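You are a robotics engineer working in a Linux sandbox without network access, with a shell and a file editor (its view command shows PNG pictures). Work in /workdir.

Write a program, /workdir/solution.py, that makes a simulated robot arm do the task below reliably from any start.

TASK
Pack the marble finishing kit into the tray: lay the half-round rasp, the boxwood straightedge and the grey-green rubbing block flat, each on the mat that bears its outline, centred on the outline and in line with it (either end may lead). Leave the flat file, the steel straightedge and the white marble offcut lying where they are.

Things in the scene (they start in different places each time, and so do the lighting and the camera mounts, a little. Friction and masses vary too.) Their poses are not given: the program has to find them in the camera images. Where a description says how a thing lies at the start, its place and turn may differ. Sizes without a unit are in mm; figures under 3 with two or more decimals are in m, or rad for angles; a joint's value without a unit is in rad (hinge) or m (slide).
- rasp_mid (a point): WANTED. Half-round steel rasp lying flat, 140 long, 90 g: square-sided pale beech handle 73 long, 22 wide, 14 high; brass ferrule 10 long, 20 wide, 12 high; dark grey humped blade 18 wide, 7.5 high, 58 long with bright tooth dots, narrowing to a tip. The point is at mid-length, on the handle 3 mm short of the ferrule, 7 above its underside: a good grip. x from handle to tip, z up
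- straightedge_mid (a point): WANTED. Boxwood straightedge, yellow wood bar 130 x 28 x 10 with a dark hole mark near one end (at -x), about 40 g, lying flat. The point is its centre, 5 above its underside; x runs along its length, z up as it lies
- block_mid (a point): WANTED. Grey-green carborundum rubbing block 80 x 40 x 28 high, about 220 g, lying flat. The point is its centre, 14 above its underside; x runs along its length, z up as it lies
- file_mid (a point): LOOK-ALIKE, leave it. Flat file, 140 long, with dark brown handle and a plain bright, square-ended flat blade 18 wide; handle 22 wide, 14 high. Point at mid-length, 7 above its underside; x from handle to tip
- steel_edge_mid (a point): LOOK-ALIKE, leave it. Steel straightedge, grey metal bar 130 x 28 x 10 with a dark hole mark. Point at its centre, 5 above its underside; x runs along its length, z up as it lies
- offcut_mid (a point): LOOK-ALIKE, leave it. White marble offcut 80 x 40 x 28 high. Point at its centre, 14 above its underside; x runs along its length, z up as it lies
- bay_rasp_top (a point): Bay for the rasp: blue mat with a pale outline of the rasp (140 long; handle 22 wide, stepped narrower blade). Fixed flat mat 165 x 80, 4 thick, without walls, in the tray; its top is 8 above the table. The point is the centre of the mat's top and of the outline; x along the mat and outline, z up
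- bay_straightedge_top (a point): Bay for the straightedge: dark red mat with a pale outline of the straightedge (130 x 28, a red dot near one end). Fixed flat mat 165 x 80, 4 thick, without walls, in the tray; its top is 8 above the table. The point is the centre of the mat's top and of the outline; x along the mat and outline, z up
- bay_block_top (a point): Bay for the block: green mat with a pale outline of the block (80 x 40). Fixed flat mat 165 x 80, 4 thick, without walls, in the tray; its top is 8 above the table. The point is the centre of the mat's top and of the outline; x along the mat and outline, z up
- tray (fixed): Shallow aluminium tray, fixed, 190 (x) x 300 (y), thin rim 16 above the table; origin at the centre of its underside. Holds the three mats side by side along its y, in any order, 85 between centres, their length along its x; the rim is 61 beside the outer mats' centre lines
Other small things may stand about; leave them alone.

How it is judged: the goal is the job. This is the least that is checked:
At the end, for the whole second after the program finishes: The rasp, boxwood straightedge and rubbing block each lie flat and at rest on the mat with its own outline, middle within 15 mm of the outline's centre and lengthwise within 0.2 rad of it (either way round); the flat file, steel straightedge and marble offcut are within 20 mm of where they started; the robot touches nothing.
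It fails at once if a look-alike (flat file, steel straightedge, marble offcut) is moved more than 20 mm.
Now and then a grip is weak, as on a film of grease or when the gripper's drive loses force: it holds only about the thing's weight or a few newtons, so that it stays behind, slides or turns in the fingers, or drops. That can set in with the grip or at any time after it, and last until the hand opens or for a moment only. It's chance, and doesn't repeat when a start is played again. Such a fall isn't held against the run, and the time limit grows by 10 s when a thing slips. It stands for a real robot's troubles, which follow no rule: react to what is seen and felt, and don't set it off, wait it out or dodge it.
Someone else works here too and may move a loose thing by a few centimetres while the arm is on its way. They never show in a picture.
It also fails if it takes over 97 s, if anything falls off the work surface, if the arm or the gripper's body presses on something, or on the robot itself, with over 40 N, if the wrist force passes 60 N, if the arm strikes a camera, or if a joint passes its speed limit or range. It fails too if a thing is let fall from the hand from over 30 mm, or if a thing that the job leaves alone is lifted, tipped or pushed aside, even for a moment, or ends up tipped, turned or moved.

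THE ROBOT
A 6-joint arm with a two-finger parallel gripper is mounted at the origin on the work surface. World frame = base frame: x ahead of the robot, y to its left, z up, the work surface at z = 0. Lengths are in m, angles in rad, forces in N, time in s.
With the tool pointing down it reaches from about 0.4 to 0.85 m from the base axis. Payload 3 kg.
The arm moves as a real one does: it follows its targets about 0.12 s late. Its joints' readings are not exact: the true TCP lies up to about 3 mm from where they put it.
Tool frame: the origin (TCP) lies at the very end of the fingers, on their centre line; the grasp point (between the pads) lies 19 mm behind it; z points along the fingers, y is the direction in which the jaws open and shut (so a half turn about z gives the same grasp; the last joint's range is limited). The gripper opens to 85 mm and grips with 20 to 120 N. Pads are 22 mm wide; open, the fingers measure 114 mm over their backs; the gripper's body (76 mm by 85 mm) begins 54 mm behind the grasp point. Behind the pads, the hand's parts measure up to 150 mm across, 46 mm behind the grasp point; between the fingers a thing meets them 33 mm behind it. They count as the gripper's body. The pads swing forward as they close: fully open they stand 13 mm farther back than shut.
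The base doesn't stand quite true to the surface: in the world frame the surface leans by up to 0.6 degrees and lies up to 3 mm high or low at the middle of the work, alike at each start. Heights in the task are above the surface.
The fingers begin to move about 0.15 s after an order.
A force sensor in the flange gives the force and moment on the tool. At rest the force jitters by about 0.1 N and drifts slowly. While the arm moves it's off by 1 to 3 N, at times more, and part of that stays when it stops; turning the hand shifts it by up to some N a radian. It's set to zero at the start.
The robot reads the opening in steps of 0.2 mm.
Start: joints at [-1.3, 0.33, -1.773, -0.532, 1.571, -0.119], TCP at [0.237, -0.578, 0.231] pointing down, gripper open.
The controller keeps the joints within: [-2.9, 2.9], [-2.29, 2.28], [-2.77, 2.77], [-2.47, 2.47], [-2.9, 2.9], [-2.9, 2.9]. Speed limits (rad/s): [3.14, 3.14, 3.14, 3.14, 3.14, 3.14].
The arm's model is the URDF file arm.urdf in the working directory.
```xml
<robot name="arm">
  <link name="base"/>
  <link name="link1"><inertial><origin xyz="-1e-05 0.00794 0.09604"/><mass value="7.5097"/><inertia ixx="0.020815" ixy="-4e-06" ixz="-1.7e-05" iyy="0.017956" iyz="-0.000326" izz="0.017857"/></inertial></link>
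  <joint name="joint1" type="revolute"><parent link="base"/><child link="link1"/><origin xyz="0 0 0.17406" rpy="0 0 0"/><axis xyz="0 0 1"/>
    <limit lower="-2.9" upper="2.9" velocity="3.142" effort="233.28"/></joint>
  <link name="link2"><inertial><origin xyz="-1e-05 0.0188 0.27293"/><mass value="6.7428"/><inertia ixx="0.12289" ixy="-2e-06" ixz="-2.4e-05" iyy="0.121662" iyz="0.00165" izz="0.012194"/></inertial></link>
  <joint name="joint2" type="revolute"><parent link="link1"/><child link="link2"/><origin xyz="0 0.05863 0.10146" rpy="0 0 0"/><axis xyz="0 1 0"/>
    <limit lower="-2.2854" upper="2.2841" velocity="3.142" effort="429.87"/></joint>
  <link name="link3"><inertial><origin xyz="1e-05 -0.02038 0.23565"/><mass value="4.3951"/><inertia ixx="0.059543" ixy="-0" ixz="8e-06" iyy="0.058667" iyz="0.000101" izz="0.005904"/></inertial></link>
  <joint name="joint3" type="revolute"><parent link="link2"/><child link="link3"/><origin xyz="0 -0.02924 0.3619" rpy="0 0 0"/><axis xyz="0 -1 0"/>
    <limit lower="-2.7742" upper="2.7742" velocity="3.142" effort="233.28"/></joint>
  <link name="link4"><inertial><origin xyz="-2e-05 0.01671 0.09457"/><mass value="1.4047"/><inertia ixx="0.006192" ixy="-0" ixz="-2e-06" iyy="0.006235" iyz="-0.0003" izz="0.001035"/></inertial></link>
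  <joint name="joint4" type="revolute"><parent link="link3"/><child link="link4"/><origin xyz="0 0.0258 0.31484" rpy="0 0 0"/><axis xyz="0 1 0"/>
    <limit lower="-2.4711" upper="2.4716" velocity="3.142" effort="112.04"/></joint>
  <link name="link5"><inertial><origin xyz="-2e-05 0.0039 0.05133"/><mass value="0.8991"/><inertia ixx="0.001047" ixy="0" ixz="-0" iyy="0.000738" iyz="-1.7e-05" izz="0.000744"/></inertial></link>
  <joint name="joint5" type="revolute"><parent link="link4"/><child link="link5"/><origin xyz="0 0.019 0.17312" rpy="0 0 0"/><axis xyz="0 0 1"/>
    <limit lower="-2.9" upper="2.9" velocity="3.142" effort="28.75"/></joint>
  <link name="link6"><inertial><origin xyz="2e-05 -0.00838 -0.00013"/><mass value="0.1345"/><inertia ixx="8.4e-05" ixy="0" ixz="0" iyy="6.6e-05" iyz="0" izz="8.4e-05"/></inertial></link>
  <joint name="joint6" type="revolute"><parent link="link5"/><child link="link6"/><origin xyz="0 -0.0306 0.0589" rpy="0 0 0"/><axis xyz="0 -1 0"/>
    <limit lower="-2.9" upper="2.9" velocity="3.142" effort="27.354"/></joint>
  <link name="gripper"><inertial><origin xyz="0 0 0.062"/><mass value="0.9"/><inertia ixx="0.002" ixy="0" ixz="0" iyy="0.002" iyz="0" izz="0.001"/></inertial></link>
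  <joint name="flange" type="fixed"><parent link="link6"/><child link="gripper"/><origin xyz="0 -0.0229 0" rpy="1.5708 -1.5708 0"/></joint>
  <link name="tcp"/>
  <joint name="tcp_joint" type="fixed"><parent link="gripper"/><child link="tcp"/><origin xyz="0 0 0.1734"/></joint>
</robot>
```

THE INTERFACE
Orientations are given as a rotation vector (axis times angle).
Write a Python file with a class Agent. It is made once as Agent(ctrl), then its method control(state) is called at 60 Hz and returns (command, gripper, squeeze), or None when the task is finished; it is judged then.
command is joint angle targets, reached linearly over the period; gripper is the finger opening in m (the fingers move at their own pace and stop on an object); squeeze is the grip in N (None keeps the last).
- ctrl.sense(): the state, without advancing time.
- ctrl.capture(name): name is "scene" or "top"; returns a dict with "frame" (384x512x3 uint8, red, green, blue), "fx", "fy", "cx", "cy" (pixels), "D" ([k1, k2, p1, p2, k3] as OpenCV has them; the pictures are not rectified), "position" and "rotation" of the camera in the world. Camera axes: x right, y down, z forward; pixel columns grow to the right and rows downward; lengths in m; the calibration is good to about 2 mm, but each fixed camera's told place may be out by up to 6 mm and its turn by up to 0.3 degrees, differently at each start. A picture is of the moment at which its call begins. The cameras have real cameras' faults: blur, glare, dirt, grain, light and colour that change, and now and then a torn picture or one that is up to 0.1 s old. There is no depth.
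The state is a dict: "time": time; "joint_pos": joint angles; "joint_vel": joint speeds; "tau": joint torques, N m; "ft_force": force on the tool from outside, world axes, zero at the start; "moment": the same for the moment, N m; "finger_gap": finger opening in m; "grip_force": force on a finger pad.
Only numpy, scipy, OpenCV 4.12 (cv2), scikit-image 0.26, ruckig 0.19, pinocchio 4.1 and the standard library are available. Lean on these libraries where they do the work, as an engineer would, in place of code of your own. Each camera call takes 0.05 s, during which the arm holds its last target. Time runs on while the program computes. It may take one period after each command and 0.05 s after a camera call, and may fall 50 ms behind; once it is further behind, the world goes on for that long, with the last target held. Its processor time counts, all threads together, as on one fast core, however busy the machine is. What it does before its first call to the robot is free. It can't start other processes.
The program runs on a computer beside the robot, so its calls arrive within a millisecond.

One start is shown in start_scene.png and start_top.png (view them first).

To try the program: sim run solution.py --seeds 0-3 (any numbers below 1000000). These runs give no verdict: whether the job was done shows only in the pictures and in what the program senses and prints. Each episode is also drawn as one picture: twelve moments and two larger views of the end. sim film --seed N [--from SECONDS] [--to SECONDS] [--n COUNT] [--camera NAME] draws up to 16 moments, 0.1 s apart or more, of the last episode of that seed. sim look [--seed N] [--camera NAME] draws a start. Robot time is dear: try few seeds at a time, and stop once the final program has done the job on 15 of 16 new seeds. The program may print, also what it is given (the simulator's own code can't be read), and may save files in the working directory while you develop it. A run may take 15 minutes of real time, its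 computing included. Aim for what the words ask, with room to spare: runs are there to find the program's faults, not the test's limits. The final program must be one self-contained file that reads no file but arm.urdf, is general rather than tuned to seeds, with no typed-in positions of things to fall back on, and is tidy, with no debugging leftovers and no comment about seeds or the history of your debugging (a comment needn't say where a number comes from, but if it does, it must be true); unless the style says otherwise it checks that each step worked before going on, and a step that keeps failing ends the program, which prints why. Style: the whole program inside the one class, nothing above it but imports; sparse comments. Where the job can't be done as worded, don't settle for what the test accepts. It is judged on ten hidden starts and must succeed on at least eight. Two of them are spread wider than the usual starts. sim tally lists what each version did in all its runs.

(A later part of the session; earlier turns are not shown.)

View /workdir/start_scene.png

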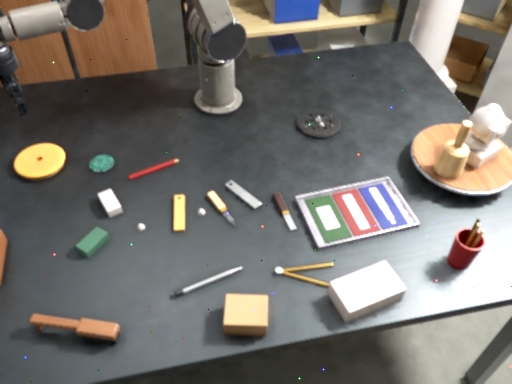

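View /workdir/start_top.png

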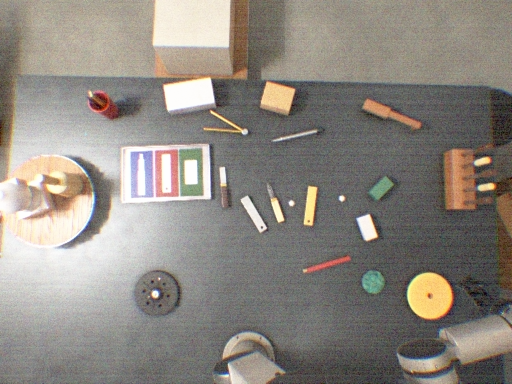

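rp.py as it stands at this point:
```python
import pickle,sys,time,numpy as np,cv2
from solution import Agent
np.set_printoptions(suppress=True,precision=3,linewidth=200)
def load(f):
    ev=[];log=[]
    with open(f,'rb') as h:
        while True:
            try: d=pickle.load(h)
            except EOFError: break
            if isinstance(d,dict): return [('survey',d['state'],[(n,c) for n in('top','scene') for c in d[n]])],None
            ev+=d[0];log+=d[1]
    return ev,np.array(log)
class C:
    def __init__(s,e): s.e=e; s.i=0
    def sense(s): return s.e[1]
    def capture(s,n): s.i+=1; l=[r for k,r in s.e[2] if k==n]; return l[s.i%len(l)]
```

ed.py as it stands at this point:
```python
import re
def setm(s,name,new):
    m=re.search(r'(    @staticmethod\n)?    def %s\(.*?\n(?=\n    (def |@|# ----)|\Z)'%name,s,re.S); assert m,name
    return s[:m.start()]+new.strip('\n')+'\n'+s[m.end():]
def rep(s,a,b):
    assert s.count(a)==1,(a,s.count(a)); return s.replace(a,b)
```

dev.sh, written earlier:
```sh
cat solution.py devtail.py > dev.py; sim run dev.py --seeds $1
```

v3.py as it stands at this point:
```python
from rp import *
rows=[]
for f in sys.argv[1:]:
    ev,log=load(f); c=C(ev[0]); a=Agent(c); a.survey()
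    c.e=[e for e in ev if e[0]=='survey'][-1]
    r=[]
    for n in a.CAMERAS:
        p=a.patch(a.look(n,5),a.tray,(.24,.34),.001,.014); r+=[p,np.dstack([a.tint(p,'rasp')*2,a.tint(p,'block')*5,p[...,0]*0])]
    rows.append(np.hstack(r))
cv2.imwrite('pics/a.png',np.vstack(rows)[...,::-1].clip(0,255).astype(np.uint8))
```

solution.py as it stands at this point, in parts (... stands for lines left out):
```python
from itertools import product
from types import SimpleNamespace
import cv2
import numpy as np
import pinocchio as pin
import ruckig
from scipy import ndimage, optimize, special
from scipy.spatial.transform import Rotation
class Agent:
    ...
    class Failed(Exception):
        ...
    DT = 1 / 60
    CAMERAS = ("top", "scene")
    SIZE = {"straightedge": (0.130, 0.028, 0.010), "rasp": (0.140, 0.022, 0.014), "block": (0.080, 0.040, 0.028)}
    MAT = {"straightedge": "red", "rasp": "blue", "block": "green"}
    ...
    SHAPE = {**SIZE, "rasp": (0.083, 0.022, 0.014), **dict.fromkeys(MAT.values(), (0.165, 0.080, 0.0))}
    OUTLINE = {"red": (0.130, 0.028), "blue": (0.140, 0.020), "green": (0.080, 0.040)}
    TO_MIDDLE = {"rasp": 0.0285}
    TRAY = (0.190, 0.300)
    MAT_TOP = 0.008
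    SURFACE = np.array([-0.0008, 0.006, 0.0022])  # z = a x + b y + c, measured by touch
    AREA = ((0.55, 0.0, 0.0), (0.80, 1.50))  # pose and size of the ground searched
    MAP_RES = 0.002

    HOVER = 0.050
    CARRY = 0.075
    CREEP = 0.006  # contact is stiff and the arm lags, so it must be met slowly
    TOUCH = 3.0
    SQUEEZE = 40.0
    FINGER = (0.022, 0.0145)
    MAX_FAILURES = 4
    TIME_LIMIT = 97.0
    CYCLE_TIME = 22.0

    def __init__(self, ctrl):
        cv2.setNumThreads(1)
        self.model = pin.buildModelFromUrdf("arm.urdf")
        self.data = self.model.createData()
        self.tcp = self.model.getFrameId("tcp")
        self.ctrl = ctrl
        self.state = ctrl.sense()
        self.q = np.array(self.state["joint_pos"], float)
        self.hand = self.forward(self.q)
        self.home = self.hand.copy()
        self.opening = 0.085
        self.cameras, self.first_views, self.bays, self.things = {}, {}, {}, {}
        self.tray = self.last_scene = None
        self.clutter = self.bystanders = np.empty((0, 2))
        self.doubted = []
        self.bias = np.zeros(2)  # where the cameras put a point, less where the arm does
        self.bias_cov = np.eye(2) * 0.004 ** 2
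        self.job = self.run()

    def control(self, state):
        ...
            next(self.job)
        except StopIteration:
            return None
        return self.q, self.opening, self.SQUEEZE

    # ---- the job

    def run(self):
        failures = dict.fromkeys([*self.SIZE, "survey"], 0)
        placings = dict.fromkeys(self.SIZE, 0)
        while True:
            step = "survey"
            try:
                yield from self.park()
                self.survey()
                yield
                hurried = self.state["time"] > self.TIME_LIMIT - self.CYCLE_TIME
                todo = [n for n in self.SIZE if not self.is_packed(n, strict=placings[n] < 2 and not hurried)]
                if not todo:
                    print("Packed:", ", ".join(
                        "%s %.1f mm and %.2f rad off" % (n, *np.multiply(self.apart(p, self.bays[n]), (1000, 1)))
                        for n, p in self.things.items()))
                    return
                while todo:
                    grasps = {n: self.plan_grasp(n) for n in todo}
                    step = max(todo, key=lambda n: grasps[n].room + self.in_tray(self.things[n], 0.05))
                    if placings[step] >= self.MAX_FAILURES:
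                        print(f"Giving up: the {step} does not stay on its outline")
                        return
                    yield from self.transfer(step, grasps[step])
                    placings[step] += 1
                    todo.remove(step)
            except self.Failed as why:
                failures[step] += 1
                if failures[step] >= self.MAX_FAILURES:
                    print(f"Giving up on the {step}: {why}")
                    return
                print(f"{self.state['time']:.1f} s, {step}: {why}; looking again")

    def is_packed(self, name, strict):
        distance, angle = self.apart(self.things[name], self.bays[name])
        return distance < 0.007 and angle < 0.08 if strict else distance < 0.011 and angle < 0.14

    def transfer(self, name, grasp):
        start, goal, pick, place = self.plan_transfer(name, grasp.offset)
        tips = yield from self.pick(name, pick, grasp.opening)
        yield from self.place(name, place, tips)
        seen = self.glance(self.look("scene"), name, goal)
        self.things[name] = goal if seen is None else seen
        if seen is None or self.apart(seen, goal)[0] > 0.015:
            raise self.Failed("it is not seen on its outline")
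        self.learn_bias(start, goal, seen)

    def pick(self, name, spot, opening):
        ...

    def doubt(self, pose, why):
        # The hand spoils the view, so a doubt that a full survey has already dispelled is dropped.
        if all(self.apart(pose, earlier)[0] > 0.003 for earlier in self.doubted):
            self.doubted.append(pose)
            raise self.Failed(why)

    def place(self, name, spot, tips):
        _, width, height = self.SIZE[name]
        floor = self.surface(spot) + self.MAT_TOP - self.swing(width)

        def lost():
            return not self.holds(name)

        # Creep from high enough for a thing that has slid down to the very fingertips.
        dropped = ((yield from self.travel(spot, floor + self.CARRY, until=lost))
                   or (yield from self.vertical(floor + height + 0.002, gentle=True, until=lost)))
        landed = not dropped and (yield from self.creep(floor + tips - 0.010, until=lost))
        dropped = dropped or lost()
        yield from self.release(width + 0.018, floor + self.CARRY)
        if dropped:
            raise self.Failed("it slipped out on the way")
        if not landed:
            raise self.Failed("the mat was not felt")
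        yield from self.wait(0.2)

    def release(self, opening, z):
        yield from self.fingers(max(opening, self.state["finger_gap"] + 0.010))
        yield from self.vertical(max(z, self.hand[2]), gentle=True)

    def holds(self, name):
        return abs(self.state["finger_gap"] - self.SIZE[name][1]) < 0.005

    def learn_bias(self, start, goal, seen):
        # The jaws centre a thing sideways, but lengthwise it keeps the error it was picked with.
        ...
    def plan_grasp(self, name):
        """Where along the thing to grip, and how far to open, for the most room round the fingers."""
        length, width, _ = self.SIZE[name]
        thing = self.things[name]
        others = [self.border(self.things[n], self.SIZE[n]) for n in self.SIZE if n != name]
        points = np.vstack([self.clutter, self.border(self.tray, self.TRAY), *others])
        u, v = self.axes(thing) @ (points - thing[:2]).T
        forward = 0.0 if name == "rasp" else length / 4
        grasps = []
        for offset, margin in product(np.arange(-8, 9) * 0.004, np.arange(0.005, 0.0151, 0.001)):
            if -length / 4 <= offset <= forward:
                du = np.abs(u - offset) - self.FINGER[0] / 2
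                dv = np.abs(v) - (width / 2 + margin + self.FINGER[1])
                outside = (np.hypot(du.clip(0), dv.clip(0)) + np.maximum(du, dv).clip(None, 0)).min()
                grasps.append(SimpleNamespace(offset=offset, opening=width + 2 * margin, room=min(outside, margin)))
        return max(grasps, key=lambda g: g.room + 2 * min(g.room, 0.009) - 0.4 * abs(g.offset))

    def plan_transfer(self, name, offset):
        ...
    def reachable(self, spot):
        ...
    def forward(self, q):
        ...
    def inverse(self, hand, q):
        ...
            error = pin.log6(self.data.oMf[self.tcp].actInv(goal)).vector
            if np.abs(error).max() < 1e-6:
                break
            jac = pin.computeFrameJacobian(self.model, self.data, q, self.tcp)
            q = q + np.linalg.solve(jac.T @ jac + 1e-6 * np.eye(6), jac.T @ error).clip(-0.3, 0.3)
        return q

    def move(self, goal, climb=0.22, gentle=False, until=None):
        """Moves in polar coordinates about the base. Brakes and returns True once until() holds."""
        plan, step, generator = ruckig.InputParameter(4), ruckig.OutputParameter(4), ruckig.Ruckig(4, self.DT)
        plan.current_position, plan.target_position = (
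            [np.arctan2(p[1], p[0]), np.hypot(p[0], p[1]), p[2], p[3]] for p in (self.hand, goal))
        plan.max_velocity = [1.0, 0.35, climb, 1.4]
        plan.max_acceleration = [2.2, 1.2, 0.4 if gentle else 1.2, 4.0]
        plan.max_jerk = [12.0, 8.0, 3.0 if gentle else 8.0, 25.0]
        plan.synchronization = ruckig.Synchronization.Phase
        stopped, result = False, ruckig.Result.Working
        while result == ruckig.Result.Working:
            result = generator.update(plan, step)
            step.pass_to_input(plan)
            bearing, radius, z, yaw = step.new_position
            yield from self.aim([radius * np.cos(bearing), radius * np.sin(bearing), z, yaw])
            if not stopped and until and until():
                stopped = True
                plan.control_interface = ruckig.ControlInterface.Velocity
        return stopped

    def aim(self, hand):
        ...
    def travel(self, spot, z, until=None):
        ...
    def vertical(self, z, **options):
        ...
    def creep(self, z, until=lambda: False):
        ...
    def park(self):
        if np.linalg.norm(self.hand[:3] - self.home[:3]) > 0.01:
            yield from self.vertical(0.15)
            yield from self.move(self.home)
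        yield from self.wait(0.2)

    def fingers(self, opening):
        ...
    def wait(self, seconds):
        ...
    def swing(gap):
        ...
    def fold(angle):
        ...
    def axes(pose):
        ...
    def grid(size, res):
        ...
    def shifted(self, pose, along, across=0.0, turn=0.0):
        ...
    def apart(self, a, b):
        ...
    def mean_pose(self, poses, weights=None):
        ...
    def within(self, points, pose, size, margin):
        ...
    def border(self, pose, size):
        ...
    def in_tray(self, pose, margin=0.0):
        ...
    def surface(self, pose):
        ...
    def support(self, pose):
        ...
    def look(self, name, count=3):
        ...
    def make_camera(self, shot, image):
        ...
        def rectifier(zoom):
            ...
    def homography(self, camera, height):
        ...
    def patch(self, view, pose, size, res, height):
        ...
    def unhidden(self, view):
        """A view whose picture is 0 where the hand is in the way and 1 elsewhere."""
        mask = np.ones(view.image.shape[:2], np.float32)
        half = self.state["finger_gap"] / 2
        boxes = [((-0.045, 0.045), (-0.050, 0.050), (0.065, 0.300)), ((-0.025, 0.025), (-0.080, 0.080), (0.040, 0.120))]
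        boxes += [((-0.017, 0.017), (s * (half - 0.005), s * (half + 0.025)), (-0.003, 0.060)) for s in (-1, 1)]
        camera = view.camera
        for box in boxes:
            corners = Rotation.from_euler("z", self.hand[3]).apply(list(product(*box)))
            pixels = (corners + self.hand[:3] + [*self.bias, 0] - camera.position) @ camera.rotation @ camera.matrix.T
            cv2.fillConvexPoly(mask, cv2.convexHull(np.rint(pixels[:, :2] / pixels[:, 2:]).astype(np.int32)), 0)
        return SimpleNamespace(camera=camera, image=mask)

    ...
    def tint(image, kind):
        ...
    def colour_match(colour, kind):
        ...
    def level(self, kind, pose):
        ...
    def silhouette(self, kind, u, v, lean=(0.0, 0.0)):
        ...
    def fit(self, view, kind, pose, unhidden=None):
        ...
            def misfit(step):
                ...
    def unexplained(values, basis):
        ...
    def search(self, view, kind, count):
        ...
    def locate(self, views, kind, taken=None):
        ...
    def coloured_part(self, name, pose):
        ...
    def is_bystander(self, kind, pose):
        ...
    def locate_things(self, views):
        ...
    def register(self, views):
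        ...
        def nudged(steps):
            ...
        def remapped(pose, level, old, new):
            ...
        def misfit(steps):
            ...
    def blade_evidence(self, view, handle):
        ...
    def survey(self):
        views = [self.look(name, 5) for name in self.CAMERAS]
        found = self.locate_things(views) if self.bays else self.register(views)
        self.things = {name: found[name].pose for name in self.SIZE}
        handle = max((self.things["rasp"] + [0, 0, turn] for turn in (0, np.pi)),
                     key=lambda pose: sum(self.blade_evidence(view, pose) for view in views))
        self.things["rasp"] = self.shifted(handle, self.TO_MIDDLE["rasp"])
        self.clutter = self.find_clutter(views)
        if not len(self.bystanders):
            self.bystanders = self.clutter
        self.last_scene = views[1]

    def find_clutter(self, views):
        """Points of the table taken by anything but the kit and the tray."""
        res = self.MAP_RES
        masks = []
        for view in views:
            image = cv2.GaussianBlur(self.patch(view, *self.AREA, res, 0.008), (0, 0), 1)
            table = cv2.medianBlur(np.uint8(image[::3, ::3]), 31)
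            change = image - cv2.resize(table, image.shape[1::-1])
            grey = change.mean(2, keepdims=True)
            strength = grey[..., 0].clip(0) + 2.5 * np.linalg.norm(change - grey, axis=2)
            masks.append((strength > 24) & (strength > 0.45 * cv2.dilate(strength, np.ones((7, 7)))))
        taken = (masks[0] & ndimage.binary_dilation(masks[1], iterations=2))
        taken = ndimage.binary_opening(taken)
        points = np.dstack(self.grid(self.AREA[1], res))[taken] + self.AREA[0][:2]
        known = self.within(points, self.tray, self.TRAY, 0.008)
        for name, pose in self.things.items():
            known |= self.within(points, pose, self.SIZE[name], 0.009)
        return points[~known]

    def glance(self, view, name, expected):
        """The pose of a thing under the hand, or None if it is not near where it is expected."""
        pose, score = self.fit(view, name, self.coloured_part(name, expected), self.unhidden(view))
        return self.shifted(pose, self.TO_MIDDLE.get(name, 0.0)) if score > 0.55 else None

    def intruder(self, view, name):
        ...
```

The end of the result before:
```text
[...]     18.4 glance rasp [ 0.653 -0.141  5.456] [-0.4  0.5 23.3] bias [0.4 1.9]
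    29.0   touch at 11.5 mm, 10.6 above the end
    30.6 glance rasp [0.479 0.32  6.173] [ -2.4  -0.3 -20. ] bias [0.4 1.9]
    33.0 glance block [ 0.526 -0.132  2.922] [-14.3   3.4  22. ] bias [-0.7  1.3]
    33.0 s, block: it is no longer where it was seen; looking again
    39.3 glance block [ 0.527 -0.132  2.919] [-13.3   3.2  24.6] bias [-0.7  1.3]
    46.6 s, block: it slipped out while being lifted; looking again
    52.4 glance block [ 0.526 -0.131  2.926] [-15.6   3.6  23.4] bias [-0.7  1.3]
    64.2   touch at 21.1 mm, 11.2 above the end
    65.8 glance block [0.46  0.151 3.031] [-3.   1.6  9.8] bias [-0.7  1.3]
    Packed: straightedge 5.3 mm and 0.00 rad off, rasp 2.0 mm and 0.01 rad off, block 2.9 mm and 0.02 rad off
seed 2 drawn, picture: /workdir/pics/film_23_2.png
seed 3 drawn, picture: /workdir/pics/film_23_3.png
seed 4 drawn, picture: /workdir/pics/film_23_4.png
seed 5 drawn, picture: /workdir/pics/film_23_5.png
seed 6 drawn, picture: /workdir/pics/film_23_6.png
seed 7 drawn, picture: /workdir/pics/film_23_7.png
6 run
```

```bash
cd /workdir; cat > v4.py <<'E'
from rp import *
t=[]
for f in sys.argv[1:]:
    ev,log=load(f); c=C(ev[0]); a=Agent(c); a.survey()
    for e in ev:
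        if e[0]=='glance':
            c.e=e; a.state=e[1]; a.hand,a.bias=e[5:7]; v=a.look('scene'); P=np.r_[e[4][:2]-[.03,0],0]
            p=a.patch(v,P,(.24,.2),.001,.01).astype(np.uint8).copy(); m=a.patch(a.unhidden(v),P,(.24,.2),.001,.01)
            cv2.drawContours(p,cv2.findContours(np.uint8(m<.9),1,1)[0],-1,(255,0,0)); t.append(p)
while len(t)%7: t.append(t[0]*0)
cv2.imwrite('pics/a.png',np.vstack([np.hstack(t[i:i+7]) for i in range(0,len(t),7)])[...,::-1])
E
python3 v4.py data/r_6921847065.pkl data/r_6927157314.pkl data/r_6870275719.pkl
python3 -c "
from rp import *
ev,L=load('data/r_6927157314.pkl')
L[:,[3,7,15,17]]*=1000
for a,b,k in((7,15.2,9),(43.5,46.6,4)):
  print(L[(L[:,0]>a)&(L[:,0]<b)][::k][:,[0,3,7,9,10,11,15,16,17]].round(2))"
```

View /workdir/pics/a.png

```text
[[ 7.01  1.66  2.44 -4.89 -0.48  0.59 58.08  0.   58.  ]
 [ 7.16  0.76  1.54 -5.01 -0.37  0.72 58.08  0.   58.  ]
 [ 7.31 -0.14  0.64 -4.85 -0.01  1.09 58.08  0.   58.  ]
 [ 7.46 -1.04 -0.26 -4.94  0.39  0.83 58.08  0.   58.  ]
 [ 7.61 -1.94 -1.16 -5.19  0.02  1.03 58.08  0.   58.  ]
 [ 7.76 -2.04 -1.93 -5.24  0.16  1.05 58.08  0.   58.  ]
 [ 7.91 -0.92 -2.03 -4.79  0.07  0.77 58.08  0.   58.  ]
 [ 8.06  2.42 -2.03 -4.96  0.26  0.9  58.08  0.   58.  ]
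 [ 8.21  2.77  0.57 -5.68 -0.71 -0.24 58.08  0.    0.  ]
 [ 8.36  2.77  2.32 -4.59 -1.06 -0.44 54.47  0.    0.  ]
 [ 8.51  2.77  3.06 -5.11 -0.94 -0.05 32.29  0.    0.  ]
 [ 8.66  2.77  3.45 -4.84 -1.1  -0.25 26.51 39.95  0.  ]
 [ 8.81  3.95  3.41 -4.92 -0.63 -0.53 27.23 20.1   0.  ]
 [ 8.96 12.45  5.81 -4.65  0.08 -0.73 27.72 10.73  0.  ]
 [ 9.11 29.78 15.09 -5.37  0.1  -2.14 27.72 10.64  0.  ]
 [ 9.26 51.15 33.07 -5.5  -0.56 -2.1  27.72 10.63  0.  ]
 [ 9.41 67.23 53.65 -5.47  0.05  0.18 27.72 10.63  0.  ]
 [ 9.56 74.37 67.88 -4.82  0.71 -0.27 27.72 10.64  0.  ]
 [ 9.71 75.04 73.46 -5.52 -0.51 -0.01 27.72 10.63  0.  ]
 [ 9.86 75.19 74.23 -5.33 -0.45 -0.19 27.72 10.63  0.  ]
 [10.01 75.82 75.65 -4.93 -0.82  0.35 27.72 10.64  0.  ]
 [10.16 77.03 74.83 -5.35 -2.55 -0.63 27.72 10.64  0.  ]
 [10.31 78.69 76.23 -5.2   0.03 -1.05 27.72 10.64  0.  ]
 [10.46 80.42 77.91 -2.57 -0.13  0.28 27.72 10.64  0.  ]
 [10.61 82.16 79.65 -3.22 -0.12  1.35 27.72 10.64  0.  ]
 [10.76 83.84 81.39 -3.89  1.52 -0.   27.72 10.64  0.  ]
 [10.91 85.1  83.01 -3.75  3.11 -0.83 27.72 10.64  0.  ]
 [11.06 85.79 84.19 -2.62  3.44 -0.44 27.72 10.64  0.  ]
 [11.21 85.96 84.82 -4.06  2.16 -0.51 27.72 10.64  0.  ]
 [11.36 85.46 85.35 -1.89  0.94 -0.29 27.72 10.64  0.  ]
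 [11.51 78.94 86.48 -1.85  0.98 -1.35 27.72 10.64  0.  ]
 [11.66 63.58 79.87 -2.5   1.74  0.5  27.72 10.64  0.  ]
 [11.81 43.86 63.13 -3.22  1.56 -0.51 27.72 10.64  0.  ]
 [11.96 29.14 44.21 -1.78  2.   -0.58 27.72 10.64  0.  ]
 [12.11 23.31 30.04 -2.07  1.84 -0.5  27.72 10.64  0.  ]
 [12.26 22.96 23.71 -1.6   1.32 -0.49 27.72 10.64  0.  ]
 [12.41 22.66 22.56 -2.54  1.34 -0.12 27.72 10.64  0.  ]
 [12.56 21.76 21.81 -2.62  1.65 -0.14 27.72 10.64  0.  ]
 [12.71 20.86 21.01 -2.28  2.26  0.36 27.72 10.64  0.  ]
 [12.86 19.96 20.52 -1.82  1.99 -0.03 27.72 10.64  0.  ]
 [13.01 19.06 19.73 -2.51  1.7  -0.02 27.72 10.64  0.  ]
 [13.16 18.16 18.89 -2.36  1.77  0.37 27.72 10.64  0.  ]
 [13.31 17.26 18.02 -2.25  1.34  0.38 27.72 10.64  0.  ]
 [13.46 16.36 17.13 -2.31  1.48  0.31 27.72 10.64  0.  ]
 [13.61 15.46 16.23 -2.35  1.56  0.06 27.72 10.64  0.  ]
 [13.76 14.56 15.34 -2.54  0.9  -0.04 27.72 10.64  0.  ]
 [13.91 13.66 14.45 -2.81  1.22  1.16 27.72 10.72  0.  ]
 [14.06 12.76 13.64 -2.15  1.33  0.92 27.72 10.64  0.  ]
 [14.21 11.86 12.72 -3.    1.12  1.24 27.72 10.64  0.  ]
 [14.36 10.96 11.78 -2.88  0.77  1.19 27.72 10.64  0.  ]
 [14.51 10.06 10.86 -2.98  1.11  2.54 27.72 11.62  0.  ]
 [14.66 11.03 10.83 -2.95  0.84  3.82 27.72 10.21 46.  ]
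 [14.81 11.03 10.8  -3.07  0.83  0.14 43.62  0.   46.  ]
 [14.96 11.03 10.8  -2.67  0.44 -0.24 46.03  0.   46.  ]
 [15.11 12.72 10.8  -3.12  0.26 -0.12 46.03  0.   46.  ]]
[[43.51  6.51  7.29 -3.25  0.99  0.36 69.89  0.   70.  ]
 [43.58  6.11  6.89 -2.93  1.34 -0.39 69.89  0.   70.  ]
 [43.64  5.71  6.49 -2.91  1.69 -1.22 69.89  0.   70.  ]
 [43.71  5.31  6.09 -2.74  1.96 -0.85 69.89  0.   70.  ]
 [43.78  4.91  5.69 -2.01  1.92 -0.25 69.89  0.   70.  ]
 [43.84  4.81  5.29 -2.5   1.39 -0.19 69.89  0.   70.  ]
 [43.91  4.81  4.97 -2.63  1.21 -0.25 69.89  0.   70.  ]
 [43.98  4.87  4.84 -2.7   1.47 -0.63 69.89  0.   70.  ]
 [44.04  5.6   4.82 -2.71  1.42 -0.27 69.89  0.   70.  ]
 [44.11  7.39  4.82 -2.39  1.48 -0.39 69.89  0.   70.  ]
 [44.18  9.49  4.82 -2.42  1.35 -0.52 69.89  0.   70.  ]
 [44.24 11.04  6.03 -1.72  1.39 -0.5  69.89  0.   70.  ]
 [44.31 11.5   7.98 -1.8   1.05 -0.16 69.89  0.   70.  ]
 [44.38 11.51  9.78 -1.84  1.08  0.33 69.89  0.    0.  ]
 [44.44 11.51 10.93 -2.45  1.53  0.13 69.89  0.    0.  ]
 [44.51 11.51 11.52 -2.15  1.35 -0.03 69.89  0.    0.  ]
 [44.58 11.51 11.85 -2.21  1.42 -0.51 61.94  0.    0.  ]
 [44.64 11.51 12.05 -2.48  1.35 -0.53 52.06  0.    0.  ]
 [44.71 11.51 12.18 -2.37  1.67 -0.54 41.93  0.43  0.  ]
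 [44.78 11.51 12.51 -2.41  1.12  0.54 39.04 40.79  0.  ]
 [44.84 11.51 12.5  -2.04  1.11  0.56 39.04 40.75  0.  ]
 [44.91 11.58 12.5  -1.84  1.25  0.49 39.04 40.75  0.  ]
 [44.98 12.31 12.2  -2.08  0.81  1.15 39.52 15.7   0.  ]
 [45.04 14.53 11.84 -2.48  1.29 -1.17 39.76  9.1   0.  ]
 [45.11 18.53 12.71 -2.57  0.71 -1.35 39.76  8.68  0.  ]
 [45.18 24.31 15.14 -1.61  1.82 -1.95 39.76  7.96  0.  ]
 [45.24 31.82 19.28 -2.15  1.49 -1.22 39.76  6.64  0.  ]
 [45.31 40.54 25.19 -1.89  2.34 -0.44 39.76  3.77  0.  ]
 [45.38 49.57 32.67 -2.91  1.8  -0.42 32.05  0.    0.  ]
 [45.44 58.02 41.13 -2.5  -0.02  0.02 21.45  0.    0.  ]
 [45.51 65.05 49.85 -1.92  1.11 -1.02 10.84  0.    0.  ]
 [45.58 70.31 57.85 -2.44 -0.24 -0.3   0.96  0.    0.  ]
 [45.64 73.79 64.41 -1.33  0.36 -0.12  0.    0.    0.  ]
 [45.71 75.52 69.26 -2.01  0.87  0.07  0.    0.    0.  ]
 [45.78 75.97 72.39 -2.41  1.83  0.22  0.    0.    0.  ]
 [45.84 75.98 73.99 -2.14  0.52  0.78  0.    0.   70.  ]
 [45.91 75.98 74.55 -1.93  0.56  0.39  0.    0.   70.  ]
 [45.98 75.98 74.67 -2.32  0.92  0.02  0.    0.   70.  ]
 [46.04 75.98 74.67 -2.44  0.71  0.14  8.44  0.   70.  ]
 [46.11 75.98 74.66 -2.43  0.83 -0.1  18.32  0.   70.  ]
 [46.18 75.98 74.66 -2.46  0.83 -0.04 28.2   0.   70.  ]
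 [46.24 75.98 74.95 -2.19  0.9  -0.19 38.32  0.   70.  ]
 [46.31 75.98 75.34 -2.21  0.97 -0.52 48.2   0.   70.  ]
 [46.38 75.98 75.53 -2.33  1.34 -0.37 58.08  0.   70.  ]
 [46.44 75.98 75.64 -2.41  0.92 -0.49 67.72  0.   70.  ]
 [46.51 75.98 75.73 -2.23  0.87 -0.63 69.89  0.   70.  ]
 [46.58 75.98 75.78 -2.05  0.93 -0.94 69.89  0.   70.  ]]
```

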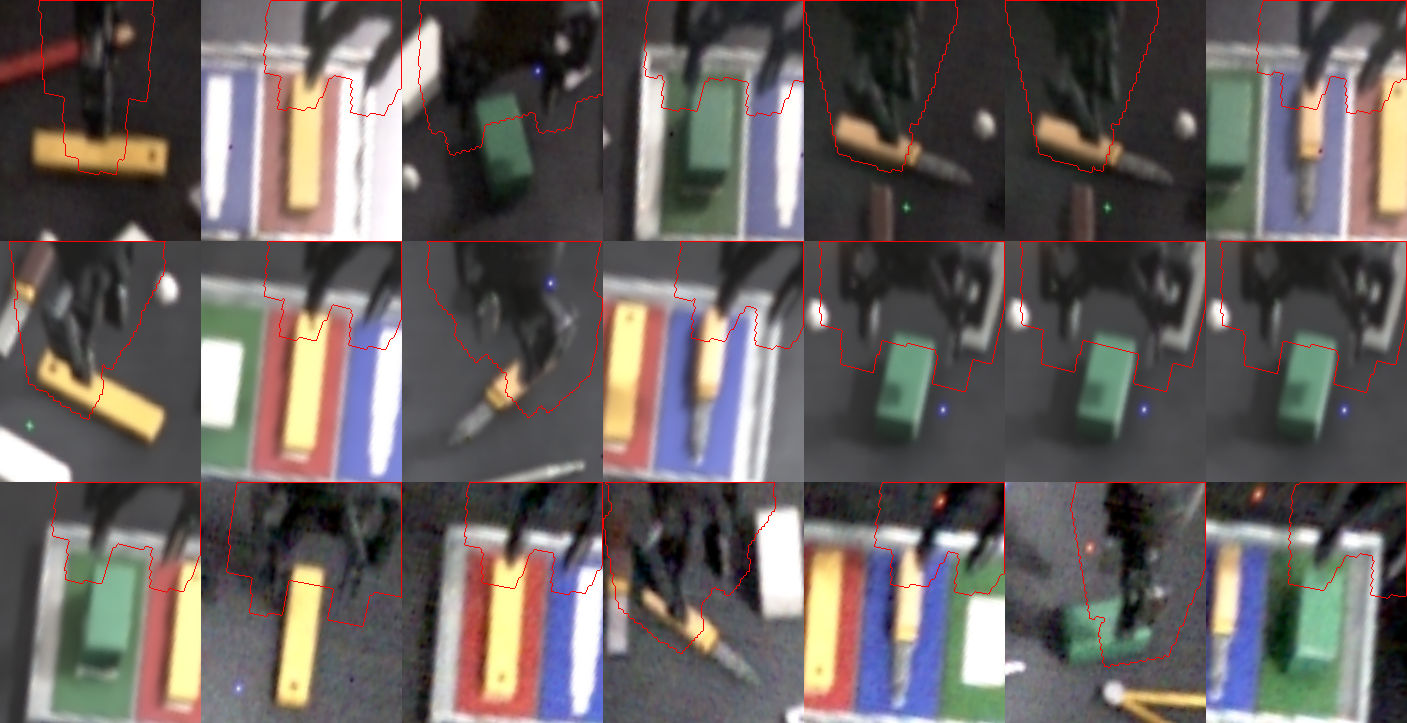

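```bash
cd /workdir; cat > gr.py <<'E'
from rp import *
from scipy import ndimage
for f in sys.argv[1:]:
    ev,L=load(f); lab,n=ndimage.label((L[:,17]==0)&(L[:,16]>1)); print(f)
    for i in range(1,n+1):
        s=L[lab==i]; k=np.linspace(3,len(s)-1,12).astype(int).clip(0,len(s)-1); print('  %.1f-%.1f'%(s[0,0],s[-1,0]),s[k,16].round(),(s[k[[1,-2]],15]*1000).round(1))
E
python3 gr.py data/r_* data/old/*; python3 -c "
from rp import *
for f,t,p in (('6867761731',2.3,[.374,-.431,.007]),('6867784134',3.1,[.5,-.021,.007])):
  ev,L=load('data/r_%s.pkl'%f); r=L[np.argmin(abs(L[:,0]-t))]; print(r[5:8]-p,np.linalg.norm(r[5:8]-p))"
```

```text
data/r_6867761731.pkl
  8.3-13.3 [39. 39. 39. 39. 39. 39. 39. 39. 39. 39. 39. 40.] [26.5 26.5]
  29.2-33.3 [39. 39. 39. 39. 39. 39. 39. 39. 39. 39. 39. 40.] [26.5 26.5]
  42.7-49.1 [39. 39. 39. 39. 39. 39. 39. 39. 39. 39. 39. 40.] [20.5 20.5]
  58.6-58.6 [2. 2. 2. 2. 2. 2. 2. 2. 2. 2. 2. 2.] [49.4 49.4]
  58.7-65.0 [40. 40. 40. 40. 40. 40. 40. 40. 40. 40. 40. 41.] [39. 39.]
data/r_6867784134.pkl
  16.0-21.7 [40. 23. 23. 23. 23. 23. 23. 23. 23. 23. 23. 23.] [21.2 21.2]
  30.2-35.8 [40. 40. 40. 40. 40. 40. 40. 40. 40. 40. 40. 41.] [26.5 26.5]
  45.3-51.8 [41. 41. 41. 41. 41. 41. 41. 41. 41. 41. 41. 42.] [39. 39.]
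data/r_6869633333.pkl
  8.1-13.2 [39. 39. 39. 39. 39. 39. 39. 39. 39. 39. 39. 40.] [26.5 26.5]
  21.9-27.4 [41. 41. 41. 41. 41. 41. 41. 41. 41. 41. 41. 41.] [20.7 20.7]
  36.5-42.6 [41. 40. 40. 41. 41. 41. 41. 41. 41. 41. 41. 41.] [39. 39.]
data/r_6870275719.pkl
  8.5-14.0 [39. 10. 10. 10. 10. 10. 10. 10. 10. 10. 10. 11.] [27.7 27.7]
  22.8-28.9 [39. 39. 39. 39. 39. 39. 39. 39. 39. 39. 39. 40.] [20.5 20.5]
  38.1-38.1 [3. 3. 3. 3. 3. 3. 3. 3. 3. 3. 3. 3.] [44.8 44.8]
  38.2-44.8 [42. 42. 41. 41. 41. 41. 41. 41. 41. 41. 41. 42.] [39. 39.]
data/r_6921847065.pkl
  8.2-13.5 [39. 39. 39. 39. 39. 39. 39. 39. 39. 39. 39. 40.] [26.5 26.5]
  22.8-28.8 [41. 41. 41. 41. 41. 41. 41. 41. 41. 41. 41. 41.] [39. 39.]
  44.7-51.0 [40. 40. 40. 40. 40. 40. 40. 40. 40. 40. 40. 41.] [20.7 20.7]
data/r_6927157314.pkl
  8.5-14.5 [40. 11. 11. 11. 11. 11. 11. 11. 11. 11. 11. 11.] [27.7 27.7]
  23.1-29.0 [41. 41. 41. 41. 41. 41. 41. 41. 41. 41. 41. 42.] [20.7 20.7]
  44.7-45.3 [41. 41. 41. 41. 16. 10.  9.  9.  8.  7.  6.  4.] [39.  39.8]
  57.9-64.2 [41. 40. 40. 40. 40. 40. 40. 40. 40. 40. 40. 41.] [39. 39.]
data/old/r_6064095163.pkl
  8.7-13.7 [39. 39. 39. 39. 39. 39. 39. 39. 39. 39. 39. 40.] [26.5 26.5]
  26.3-30.2 [40. 40. 40. 40. 40. 40. 40. 40. 40. 40. 40. 43.] [26.5 26.5]
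data/old/r_6064155540.pkl
  16.0-21.7 [40. 40. 40. 40. 40. 40. 40. 40. 40. 40. 40. 40.] [20.7 20.7]
  30.2-35.8 [40. 40. 40. 40. 40. 40. 40. 40. 40. 40. 40. 41.] [26.5 26.5]
  45.2-51.7 [40. 40. 40. 40. 40. 40. 40. 40. 40. 40. 40. 41.] [39. 39.]
data/old/r_6064464599.pkl
  8.2-13.0 [39. 39. 39. 39. 39. 39. 39. 39. 39. 39. 39. 40.] [26.5 26.5]
  22.2-28.4 [40. 40. 40. 40. 40. 40. 40. 40. 40. 40. 40. 40.] [20.5 20.5]
  38.0-44.5 [41. 41. 40. 41. 41. 40. 40. 40. 40. 40. 40. 41.] [39. 39.]
data/old/r_6064620928.pkl
  8.1-13.3 [39. 39. 39. 39. 39. 39. 39. 39. 39. 39. 39. 40.] [26.5 26.5]
  22.0-22.0 [1. 1. 1. 1. 1. 1. 1. 1. 1. 1. 1. 1.] [26.3 26.3]
  22.0-27.9 [41. 41. 41. 41. 41. 41. 41. 41. 41. 41. 41. 41.] [20.5 20.5]
  37.4-37.4 [4. 4. 4. 4. 4. 4. 4. 4. 4. 4. 4. 4.] [47. 47.]
  37.5-44.1 [41. 40. 40. 40. 40. 40. 41. 41. 41. 41. 41. 41.] [39. 39.]
[-0.018 -0.038  0.186] 0.19048024999571125
[-0.014 -0.235  0.15 ] 0.27908636941389053
```

```bash
cd /workdir; cat > e4.py <<'E'
from ed import *
s=open('solution.py').read()
s=setm(s,'run','''
    def run(self):
        failures = dict.fromkeys([*self.SIZE, "survey"], 0)
        placings = dict.fromkeys(self.SIZE, 0)
        while True:
            step = "survey"
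            try:
                yield from self.park()
                self.survey()
                yield
                todo = [n for n in self.SIZE if not self.is_packed(n, 0.020, 0.3)]
                if not todo:
                    spare_time = self.state["time"] < self.TIME_LIMIT - self.CYCLE_TIME
                    limits = {n: (0.007, 0.08) if spare_time and placings[n] < 2 else (0.012, 0.16) for n in self.SIZE}
                    todo = [n for n in self.SIZE if not self.is_packed(n, *limits[n])]
                    todo = sorted(todo, key=lambda n: self.apart(self.things[n], self.bays[n]))[-1:]
                if not todo:
                    for name, pose in self.things.items():
                        distance, angle = self.apart(pose, self.bays[name])
                        print(f"Packed the {name}, {distance * 1000:.1f} mm and {angle:.2f} rad from its outline")
                    return
                while todo:
                    grasps = {n: self.plan_grasp(n) for n in todo}
                    # Strays in the tray go first, tight spots last, and otherwise the farthest mat first.
                    step = max(todo, key=lambda n: (self.in_tray(self.things[n], 0.03),
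                                                    min(grasps[n].room, 0.012), self.bays[n][1]))
                    if placings[step] >= self.MAX_FAILURES:
                        print(f"Giving up on the {step}: it does not stay on its outline")
                        return
                    yield from self.transfer(step, grasps[step])
                    placings[step] += 1
                    todo.remove(step)
            except self.Failed as why:
                failures[step] += 1
                if failures[step] >= self.MAX_FAILURES:
                    print(f"Giving up on the {step}: {why}")
                    return
                print(f"{self.state['time']:.1f} s, {step}: {why}; looking again")
''')
s=setm(s,'is_packed','''
    def is_packed(self, name, max_distance, max_angle):
        distance, angle = self.apart(self.things[name], self.bays[name])
        return distance < max_distance and angle < max_angle
''')
s=rep(s,"self.pick(name, pick, grasp.opening)","self.pick(name, pick, grasp)")
s=setm(s,'pick','''
    def pick(self, name, spot, grasp):
        """Lifts the thing. Returns how high above its underside the fingertips are."""
        _, width, height = self.SIZE[name]
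        thing = self.things[name]
        floor = self.surface(spot) + self.support(thing)
        self.opening = grasp.opening
        yield from self.travel(spot, floor + self.CARRY)
        yield from self.wait(0.3)
        view = self.look("scene")
        seen = self.glance(view, name, thing)
        if seen is None or not self.within(seen[:2], thing, (0.018, 0.010), 0.0) or self.apart(seen, thing)[1] > 0.15:
            self.doubt(thing, "it is no longer where it was seen")
        elif self.intruder(view, name):
            self.doubt(thing, "something has come in the way of the fingers")

        tips = max(0.003, height - 0.016)
        swing = self.swing(grasp.opening)
        stray = self.in_tray(thing, 0.05) and not self.is_packed(name, 0.020, 0.3)
        tallest = self.TALLEST if grasp.room < 0.008 or stray else height
        yield from self.vertical(floor + tallest + 0.005 - swing)
        if (yield from self.creep(floor + tips - 0.0005 - swing)):
            touched = self.hand[2] + swing - floor
            if touched > height - 0.004:
                self.min_margin[name] += 0.002
                yield from self.vertical(floor + self.CARRY)
                raise self.Failed("a finger came down on something")
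            tips = touched + 0.0015
        yield from self.grip_and_lift(name, floor - self.swing(width), tips, grasp.opening)
        return tips

    def grip_and_lift(self, name, floor, tips, opening):
        def lost():
            return not self.holds(name)

        def weak():
            return lost() or self.state["grip_force"] < 0.5 * self.SQUEEZE

        why = "the grip stays weak"
        for _ in range(3):
            yield from self.vertical(floor + tips)
            yield from self.fingers(0.0)
            if lost():
                why = f"the jaws closed to {self.state['finger_gap'] * 1000:.0f} mm, which is not its width"
                break
            if not (yield from self.vertical(floor + self.CARRY, until=weak)):
                return
            if not lost():
                print(f"{self.state['time']:.1f} s, {name}: weak grip; setting it down to grip again")
                yield from self.lower(name, floor, floor + tips)
            if lost():
                why = "it slipped out while being lifted"
                break
            yield from self.fingers(opening)
        yield from self.release(opening, floor + self.CARRY)
        raise self.Failed(why)
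''')
s=setm(s,'place','''
    def place(self, name, spot, tips):
        width = self.SIZE[name][1]
        floor = self.surface(spot) + self.MAT_TOP - self.swing(width)
        yield from self.travel(spot, floor + self.CARRY, until=lambda: not self.holds(name))
        landed = self.holds(name) and (yield from self.lower(name, floor, floor + tips - 0.010))
        dropped = not self.holds(name)
        yield from self.release(width + 0.018, floor + self.CARRY + 0.015)
        if dropped:
            raise self.Failed("it slipped out on the way")
        if not landed:
            raise self.Failed("the mat was not felt")
        yield from self.wait(0.2)

    def lower(self, name, floor, z):
        """Lowers the held thing towards z. Returns True when it lands."""
        def lost():
            return not self.holds(name)

        # Creep from high enough for a thing that has slid down to the very fingertips.
        yield from self.vertical(min(self.hand[2], floor + self.SIZE[name][2] + 0.003), until=lost)
        return not lost() and (yield from self.creep(z, until=lost))
''')
s=rep(s,"self.vertical(max(z, self.hand[2]), gentle=True)","self.vertical(max(z, self.hand[2]))")
s=rep(s,"def move(self, goal, climb=0.22, gentle=False, until=None)","def move(self, goal, until=None)")
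s=rep(s,"[1.0, 0.35, climb, 1.4]","[1.0, 0.35, 0.22, 1.4]")
s=rep(s,"0.4 if gentle else 1.2","0.45"); s=rep(s,"3.0 if gentle else 8.0","3.5")
s=setm(s,'vertical','''
    def vertical(self, z, until=None):
        return (yield from self.move([*self.hand[:2], z, self.hand[3]], until=until))
''')
s=rep(s,"            yield from self.vertical(0.15)\n","")
s=rep(s,"    HOVER = 0.050\n    CARRY = 0.075\n","    TALLEST = 0.028\n    CARRY = 0.080\n")
s=rep(s,"CYCLE_TIME = 22.0","CYCLE_TIME = 25.0")
s=rep(s,"        self.doubted = []\n","        self.doubted = []\n        self.min_margin = dict.fromkeys(self.SIZE, 0.005)\n")
s=rep(s,"np.arange(0.005, 0.0151, 0.001)","np.arange(self.min_margin[name], 0.0151, 0.001)")
s=setm(s,'find_clutter','''
    def find_clutter(self, views):
        """Points of the table taken by anything but the kit and the tray."""
        points = np.dstack(self.grid(self.AREA[1], self.MAP_RES)) + self.AREA[0][:2]
        tray = self.within(points, self.tray, self.TRAY, 0.008)
        masks = []
        for view in views:
            image = cv2.GaussianBlur(self.patch(view, *self.AREA, self.MAP_RES, 0.008), (0, 0), 1)
            table = np.uint8(image[::3, ::3])
            table[tray[::3, ::3]] = np.median(table, (0, 1))
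            change = image - cv2.resize(cv2.medianBlur(table, 31), image.shape[1::-1])
            grey = change.mean(2, keepdims=True)
            strength = grey[..., 0].clip(0) + 2.5 * np.linalg.norm(change - grey, axis=2)
            masks.append((strength > 24) & (strength > 0.45 * cv2.dilate(strength, np.ones((7, 7)))))
        points = points[ndimage.binary_opening(masks[0] & ndimage.binary_dilation(masks[1], iterations=2) & ~tray)]
        for name, pose in self.things.items():
            points = points[~self.within(points, pose, self.SIZE[name], 0.009)]
        return points
''')
s=rep(s,"((-0.045, 0.045), (-0.050, 0.050), (0.065, 0.300)), ((-0.025, 0.025), (-0.080, 0.080), (0.040, 0.120))","((-0.042, 0.042), (-0.047, 0.047), (0.072, 0.3)), ((-0.025, 0.025), (-0.08, 0.08), (0.045, 0.12))")
s=rep(s,"(s * (half - 0.005), s * (half + 0.025)), (-0.003, 0.060))","(s * (half - 0.005), s * (half + 0.018)), (0.0, 0.06))")
open('solution.py','w').write(s)
E
python3 e4.py; mv data/r_* data/old; python3 -c "
from rp import *
ev,L=load('data/s0.pkl');a=Agent(C(ev[0]))
for r in (.33,.34,.35,.36,.37,.38,.4,.85,.88,.9): print(r,a.reachable([r,0,0]),a.inverse(np.array([r,0,.08,0]),np.array([0,.85,-1.9,-1.2,1.57,0])))"; sh dev.sh 8-15 | grep -v "touch at 1[01]\|touch at 2[01]"
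```

```text
0.33 False [-0.227  0.3   -2.897 -1.626  1.571 -0.227]
0.34 False [-0.22   0.296 -2.864 -1.589  1.571 -0.22 ]
0.35 False [-0.214  0.296 -2.831 -1.556  1.571 -0.214]
0.36 False [-0.208  0.298 -2.799 -1.527  1.571 -0.208]
0.37 False [-0.202  0.303 -2.767 -1.499  1.571 -0.202]
0.38 True [-0.196  0.309 -2.735 -1.474  1.571 -0.197]
0.4 True [-0.187  0.325 -2.672 -1.426  1.571 -0.187]
0.85 True [-0.087  1.122 -0.859 -0.411  1.571 -0.087]
0.88 True [-0.084  1.239 -0.611 -0.279  1.571 -0.084]
0.9 True [-0.083  1.355 -0.363 -0.147  1.571 -0.083]
seed 8: ran (59.0 s, 2.23 s of it while the program computed)
  peaks (forces smoothed over 0.04 s; joint_speed as a share of its limit): {'wrist_N': 4.14, 'joint_speed': 0.68}; upsets: ['rasp was moved 16 mm at 24.7 s']
  printed:
    data/r_7611818790.pkl
    3.9 glance straightedge [ 0.632 -0.025  2.917] [-0.6  0.7  1.9] bias [0. 0.]
    14.9 glance straightedge [0.463 0.295 3.254] [-3.2  2.9  5.2] bias [0. 0.]
    17.3 glance block [ 0.542 -0.435  1.235] [  1.8   3.2 -19.6] bias [-0.7  1.5]
    31.4 glance block [0.482 0.126 0.113] [  2.8  -0.5 -51.2] bias [-0.7  1.5]
    33.3 glance rasp [ 0.437 -0.15   1.534] [ 8.1 11.5  4.7] bias [1.1 0.9]
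    33.3 s, rasp: it is no longer where it was seen; looking again
    39.0 glance rasp [ 0.445 -0.138  1.54 ] [-0.1 -1.  -4. ] bias [1.1 0.9]
    54.0 glance rasp [0.472 0.211 3.254] None bias [1.1 0.9]
    54.0 s, rasp: it is not seen on its outline; looking again
    Packed the straightedge, 2.0 mm and 0.00 rad from its outline
    Packed the rasp, 1.5 mm and 0.00 rad from its outline
    Packed the block, 4.3 mm and 0.01 rad from its outline
seed 9: ran (75.69 s, 2.76 s of it while the program computed)
  peaks (forces smoothed over 0.04 s; joint_speed as a share of its limit): {'wrist_N': 11.81, 'joint_speed': 0.56}; upsets: ['rasp was moved 22 mm at 18.9 s']
  printed:
    data/r_7611813042.pkl
    3.3 glance block [ 0.418 -0.158  1.391] [0.9 0.1 6.9] bias [0. 0.]
    17.6 glance block [0.502 0.369 3.253] [  9.5   5.  -10.4] bias [0. 0.]
    19.9 glance straightedge [ 0.629 -0.337  2.278] [  0.8   0.4 -18.7] bias [3.6 4.1]
    31.3 glance straightedge [0.511 0.285 3.253] [ 0.2  2.  -2. ] bias [3.6 4.1]
    33.2 glance rasp [ 0.652 -0.188  0.673] [-16.9  -9.7  71.3] bias [3.1 4.8]
    33.2 s, rasp: it is no longer where it was seen; looking again
    38.8 glance rasp [ 0.633 -0.199  0.67 ] [1.6 1.3 8. ] bias [3.1 4.8]
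    51.2 glance rasp [0.521 0.201 0.111] [-2.5 -0.6 -3.6] bias [3.1 4.8]
    57.6 glance block [0.511 0.376 0.101] [ 0.9 -0.3 -1.7] bias [2.7 5.1]
    70.5 glance block [0.502 0.369 0.111] [ -3.8  -2.2 -58.1] bias [2.7 5.1]
    Packed the straightedge, 2.9 mm and 0.00 rad from its outline
    Packed the rasp, 4.5 mm and 0.00 rad from its outline
    Packed the block, 2.5 mm and 0.01 rad from its outline
seed 10: ran (49.31 s, 1.44 s of it while the program computed)
  peaks (forces smoothed over 0.04 s; joint_speed as a share of its limit): {'wrist_N': 6.31, 'joint_speed': 0.42}
  printed:
    data/r_7612116527.pkl
    3.3 glance straightedge [ 0.481 -0.347  2.794] [-2.1  0.6  2.5] bias [0. 0.]
    14.8 glance straightedge [0.518 0.302 3.   ] [-0.8  5.4  1.5] bias [0. 0.]
    16.6 glance rasp [ 0.515 -0.096  0.095] [-0.6 -0.  -4.9] bias [0.4 3.4]
    28.9 glance rasp [ 0.506  0.218 -0.141] [-5.8  2.8 -4.1] bias [0.4 3.4]
    30.8 glance block [ 0.621 -0.27   2.35 ] [-1.   1.  33.5] bias [0.1 4.8]
    44.6 glance block [0.494 0.134 3.   ] [-0.1  0.8 14.3] bias [0.1 4.8]
    Packed the straightedge, 5.1 mm and 0.00 rad from its outline
    Packed the rasp, 5.2 mm and 0.00 rad from its outline
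    Packed the block, 1.4 mm and 0.01 rad from its outline
seed 11: ran (51.36 s, 1.52 s of it while the program computed)
  peaks (forces smoothed over 0.04 s; joint_speed as a share of its limit): {'wrist_N': 4.75, 'joint_speed': 0.32}
  printed:
    data/r_7612177769.pkl
    3.2 glance rasp [ 0.579 -0.3    2.734] [-0.1 -0.2  4.5] bias [0. 0.]
    15.9 glance rasp [0.511 0.218 2.956] [ -2.   -2.  -18.2] bias [0. 0.]
    17.6 glance block [ 0.629 -0.175  2.533] [-4.4  3.   9.4] bias [-0.4 -1.8]
    31.3 glance block [0.495 0.134 2.956] [ -3.7   1.8 -48.6] bias [-0.4 -1.8]
    33.0 glance straightedge [ 0.427 -0.142  2.425] [-0.5  0.7 -5.3] bias [-1.3 -1.9]
    46.6 glance straightedge [0.479 0.051 2.956] [-2.4  0.8 15.9] bias [-1.3 -1.9]
    Packed the straightedge, 2.9 mm and 0.02 rad from its outline
    Packed the rasp, 3.6 mm and 0.03 rad from its outline
    Packed the block, 4.1 mm and 0.03 rad from its outline
seed 12: ran (51.03 s, 1.76 s of it while the program computed)
  peaks (forces smoothed over 0.04 s; joint_speed as a share of its limit): {'wrist_N': 8.88, 'joint_speed': 0.65}
  printed:
    data/r_7672730524.pkl
    4.1 glance straightedge [ 0.495 -0.397  0.755] [ 1.8  1.6 -2.2] bias [0. 0.]
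    15.8 glance straightedge [ 0.453  0.273 -0.128] [-0.3  4.5  4. ] bias [0. 0.]
    17.9 glance block [ 0.512 -0.081  1.398] [  0.5   0.1 -19.9] bias [1.1 2.5]
    31.9 glance block [ 0.442  0.189 -0.128] [ 3.   1.  12.9] bias [1.1 2.5]
    33.9 glance rasp [ 0.553 -0.245  2.275] [-0.3  0.2  9.9] bias [3.3 2.6]
    46.2 glance rasp [0.431 0.105 3.013] [ 4.8 -0.1 15. ] bias [3.3 2.6]
    Packed the straightedge, 5.2 mm and 0.00 rad from its outline
    Packed the rasp, 3.0 mm and 0.01 rad from its outline
    Packed the block, 3.2 mm and 0.03 rad from its outline
seed 13: ran (74.4 s, 2.92 s of it while the program computed)
  peaks (forces smoothed over 0.04 s; joint_speed as a share of its limit): {'wrist_N': 6.36, 'joint_speed': 0.33}; upsets: ['rasp was moved 32 mm at 2.7 s']
  printed:
    data/r_7676023735.pkl
    3.7 glance block [ 0.675 -0.186  2.468] [-4.8  3.6  0.4] bias [0. 0.]
    17.6 glance block [0.622 0.341 3.045] [-0.5  9.  -8.6] bias [0. 0.]
    19.9 glance straightedge [ 0.422 -0.383  2.026] [ 0.1 -0.  -1.5] bias [-1.1  5. ]
    31.4 glance straightedge [0.614 0.256 3.045] [0.9 0.3 8.9] bias [-1.1  5. ]
    33.4 glance rasp [ 0.494 -0.252  2.911] None bias [-0.7  5.3]
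    33.4 s, rasp: it is no longer where it was seen; looking again
    37.8 glance rasp [ 0.477 -0.279  2.906] [-0.  -0.5 10.6] bias [-0.7  5.3]
    50.3 glance rasp [0.606 0.171 3.045] [-2.4 -0.5  0.5] bias [-0.7  5.3]
    56.5 glance block [ 0.621  0.348 -0.072] [  0.3   1.1 -11.8] bias [-0.6  5. ]
    67.7   touch at 19.9 mm, 10.0 above the end
    69.4 glance block [ 0.622  0.341 -0.096] [1.8 1.4 1.7] bias [-0.6  5. ]
    Packed the straightedge, 4.1 mm and 0.01 rad from its outline
    Packed the rasp, 3.6 mm and 0.00 rad from its outline
    Packed the block, 1.7 mm and 0.01 rad from its outline
seed 14: ran (54.63 s, 3.73 s of it while the program computed)
  peaks (forces smoothed over 0.04 s; joint_speed as a share of its limit): {'wrist_N': 5.92, 'joint_speed': 0.64}
  printed:
    data/r_7684995801.pkl
    3.5 glance straightedge [ 0.463 -0.457  2.873] [-0.7  0.4 -3.7] bias [0. 0.]
    15.3 glance straightedge [0.576 0.429 3.289] [-9.2  8.5  6.1] bias [0. 0.]
    17.2 glance rasp [0.567 0.038 4.635] [ -1.2   1.2 -13.1] bias [-2.7  4. ]
    29.7 glance rasp [0.589 0.345 3.289] [-4.9  2.   4.4] bias [-2.7  4. ]
    31.6 glance block [ 0.659 -0.111  1.994] [ 0.6  1.1 20.5] bias [-5.3  5.1]
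    45.6 glance block [0.601 0.261 3.289] [-1.8  2.2  4.8] bias [-5.3  5.1]
    48.2 s, survey: cannot find the rasp; looking again
    49.4 s, survey: cannot find the rasp; looking again
    50.8 s, survey: cannot find the rasp; looking again
    Giving up on the survey: cannot find the rasp
seed 15: ran (68.08 s, 1.8 s of it while the program computed)
  peaks (forces smoothed over 0.04 s; joint_speed as a share of its limit): {'wrist_N': 10.53, 'joint_speed': 0.61}
  printed:
    data/r_7703694473.pkl
    3.8 glance block [0.434 0.086 0.28 ] [ 1.7  0.6 10.3] bias [0. 0.]
    17.4 glance block [ 0.64   0.227 -0.179] [-7.9  5.7 -2.5] bias [0. 0.]
    19.1 glance rasp [ 0.539 -0.117  5.833] [-3.5  1.8  2.6] bias [-0.7  5.3]
    31.2 glance rasp [0.625 0.143 6.105] [-1.5 -1.3 -0.3] bias [-0.7  5.3]
    33.2 glance straightedge [ 0.629 -0.213  1.296] [ 0.6 -0.1  5.6] bias [-1.   4.7]
    44.6 glance straightedge [ 0.609  0.06  -0.179] [ 2.  -0.7  4.3] bias [-1.   4.7]
    50.3 glance block [0.634 0.233 2.973] [-1.7 -0.1 -6.3] bias [0.3 4.2]
    63.2 glance block [0.64  0.227 2.963] [ -0.2   0.4 -12.9] bias [0.3 4.2]
    Packed the straightedge, 2.5 mm and 0.00 rad from its outline
    Packed the rasp, 3.3 mm and 0.00 rad from its outline
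    Packed the block, 0.5 mm and 0.00 rad from its outline
seed 8 drawn, picture: /workdir/pics/film_31_8.png
seed 9 drawn, picture: /workdir/pics/film_31_9.png
seed 10 drawn, picture: /workdir/pics/film_31_10.png
seed 11 drawn, picture: /workdir/pics/film_31_11.png
seed 12 drawn, picture: /workdir/pics/film_31_12.png
seed 13 drawn, picture: /workdir/pics/film_31_13.png
seed 14 drawn, picture: /workdir/pics/film_31_14.png
seed 15 drawn, picture: /workdir/pics/film_31_15.png
8 run
```

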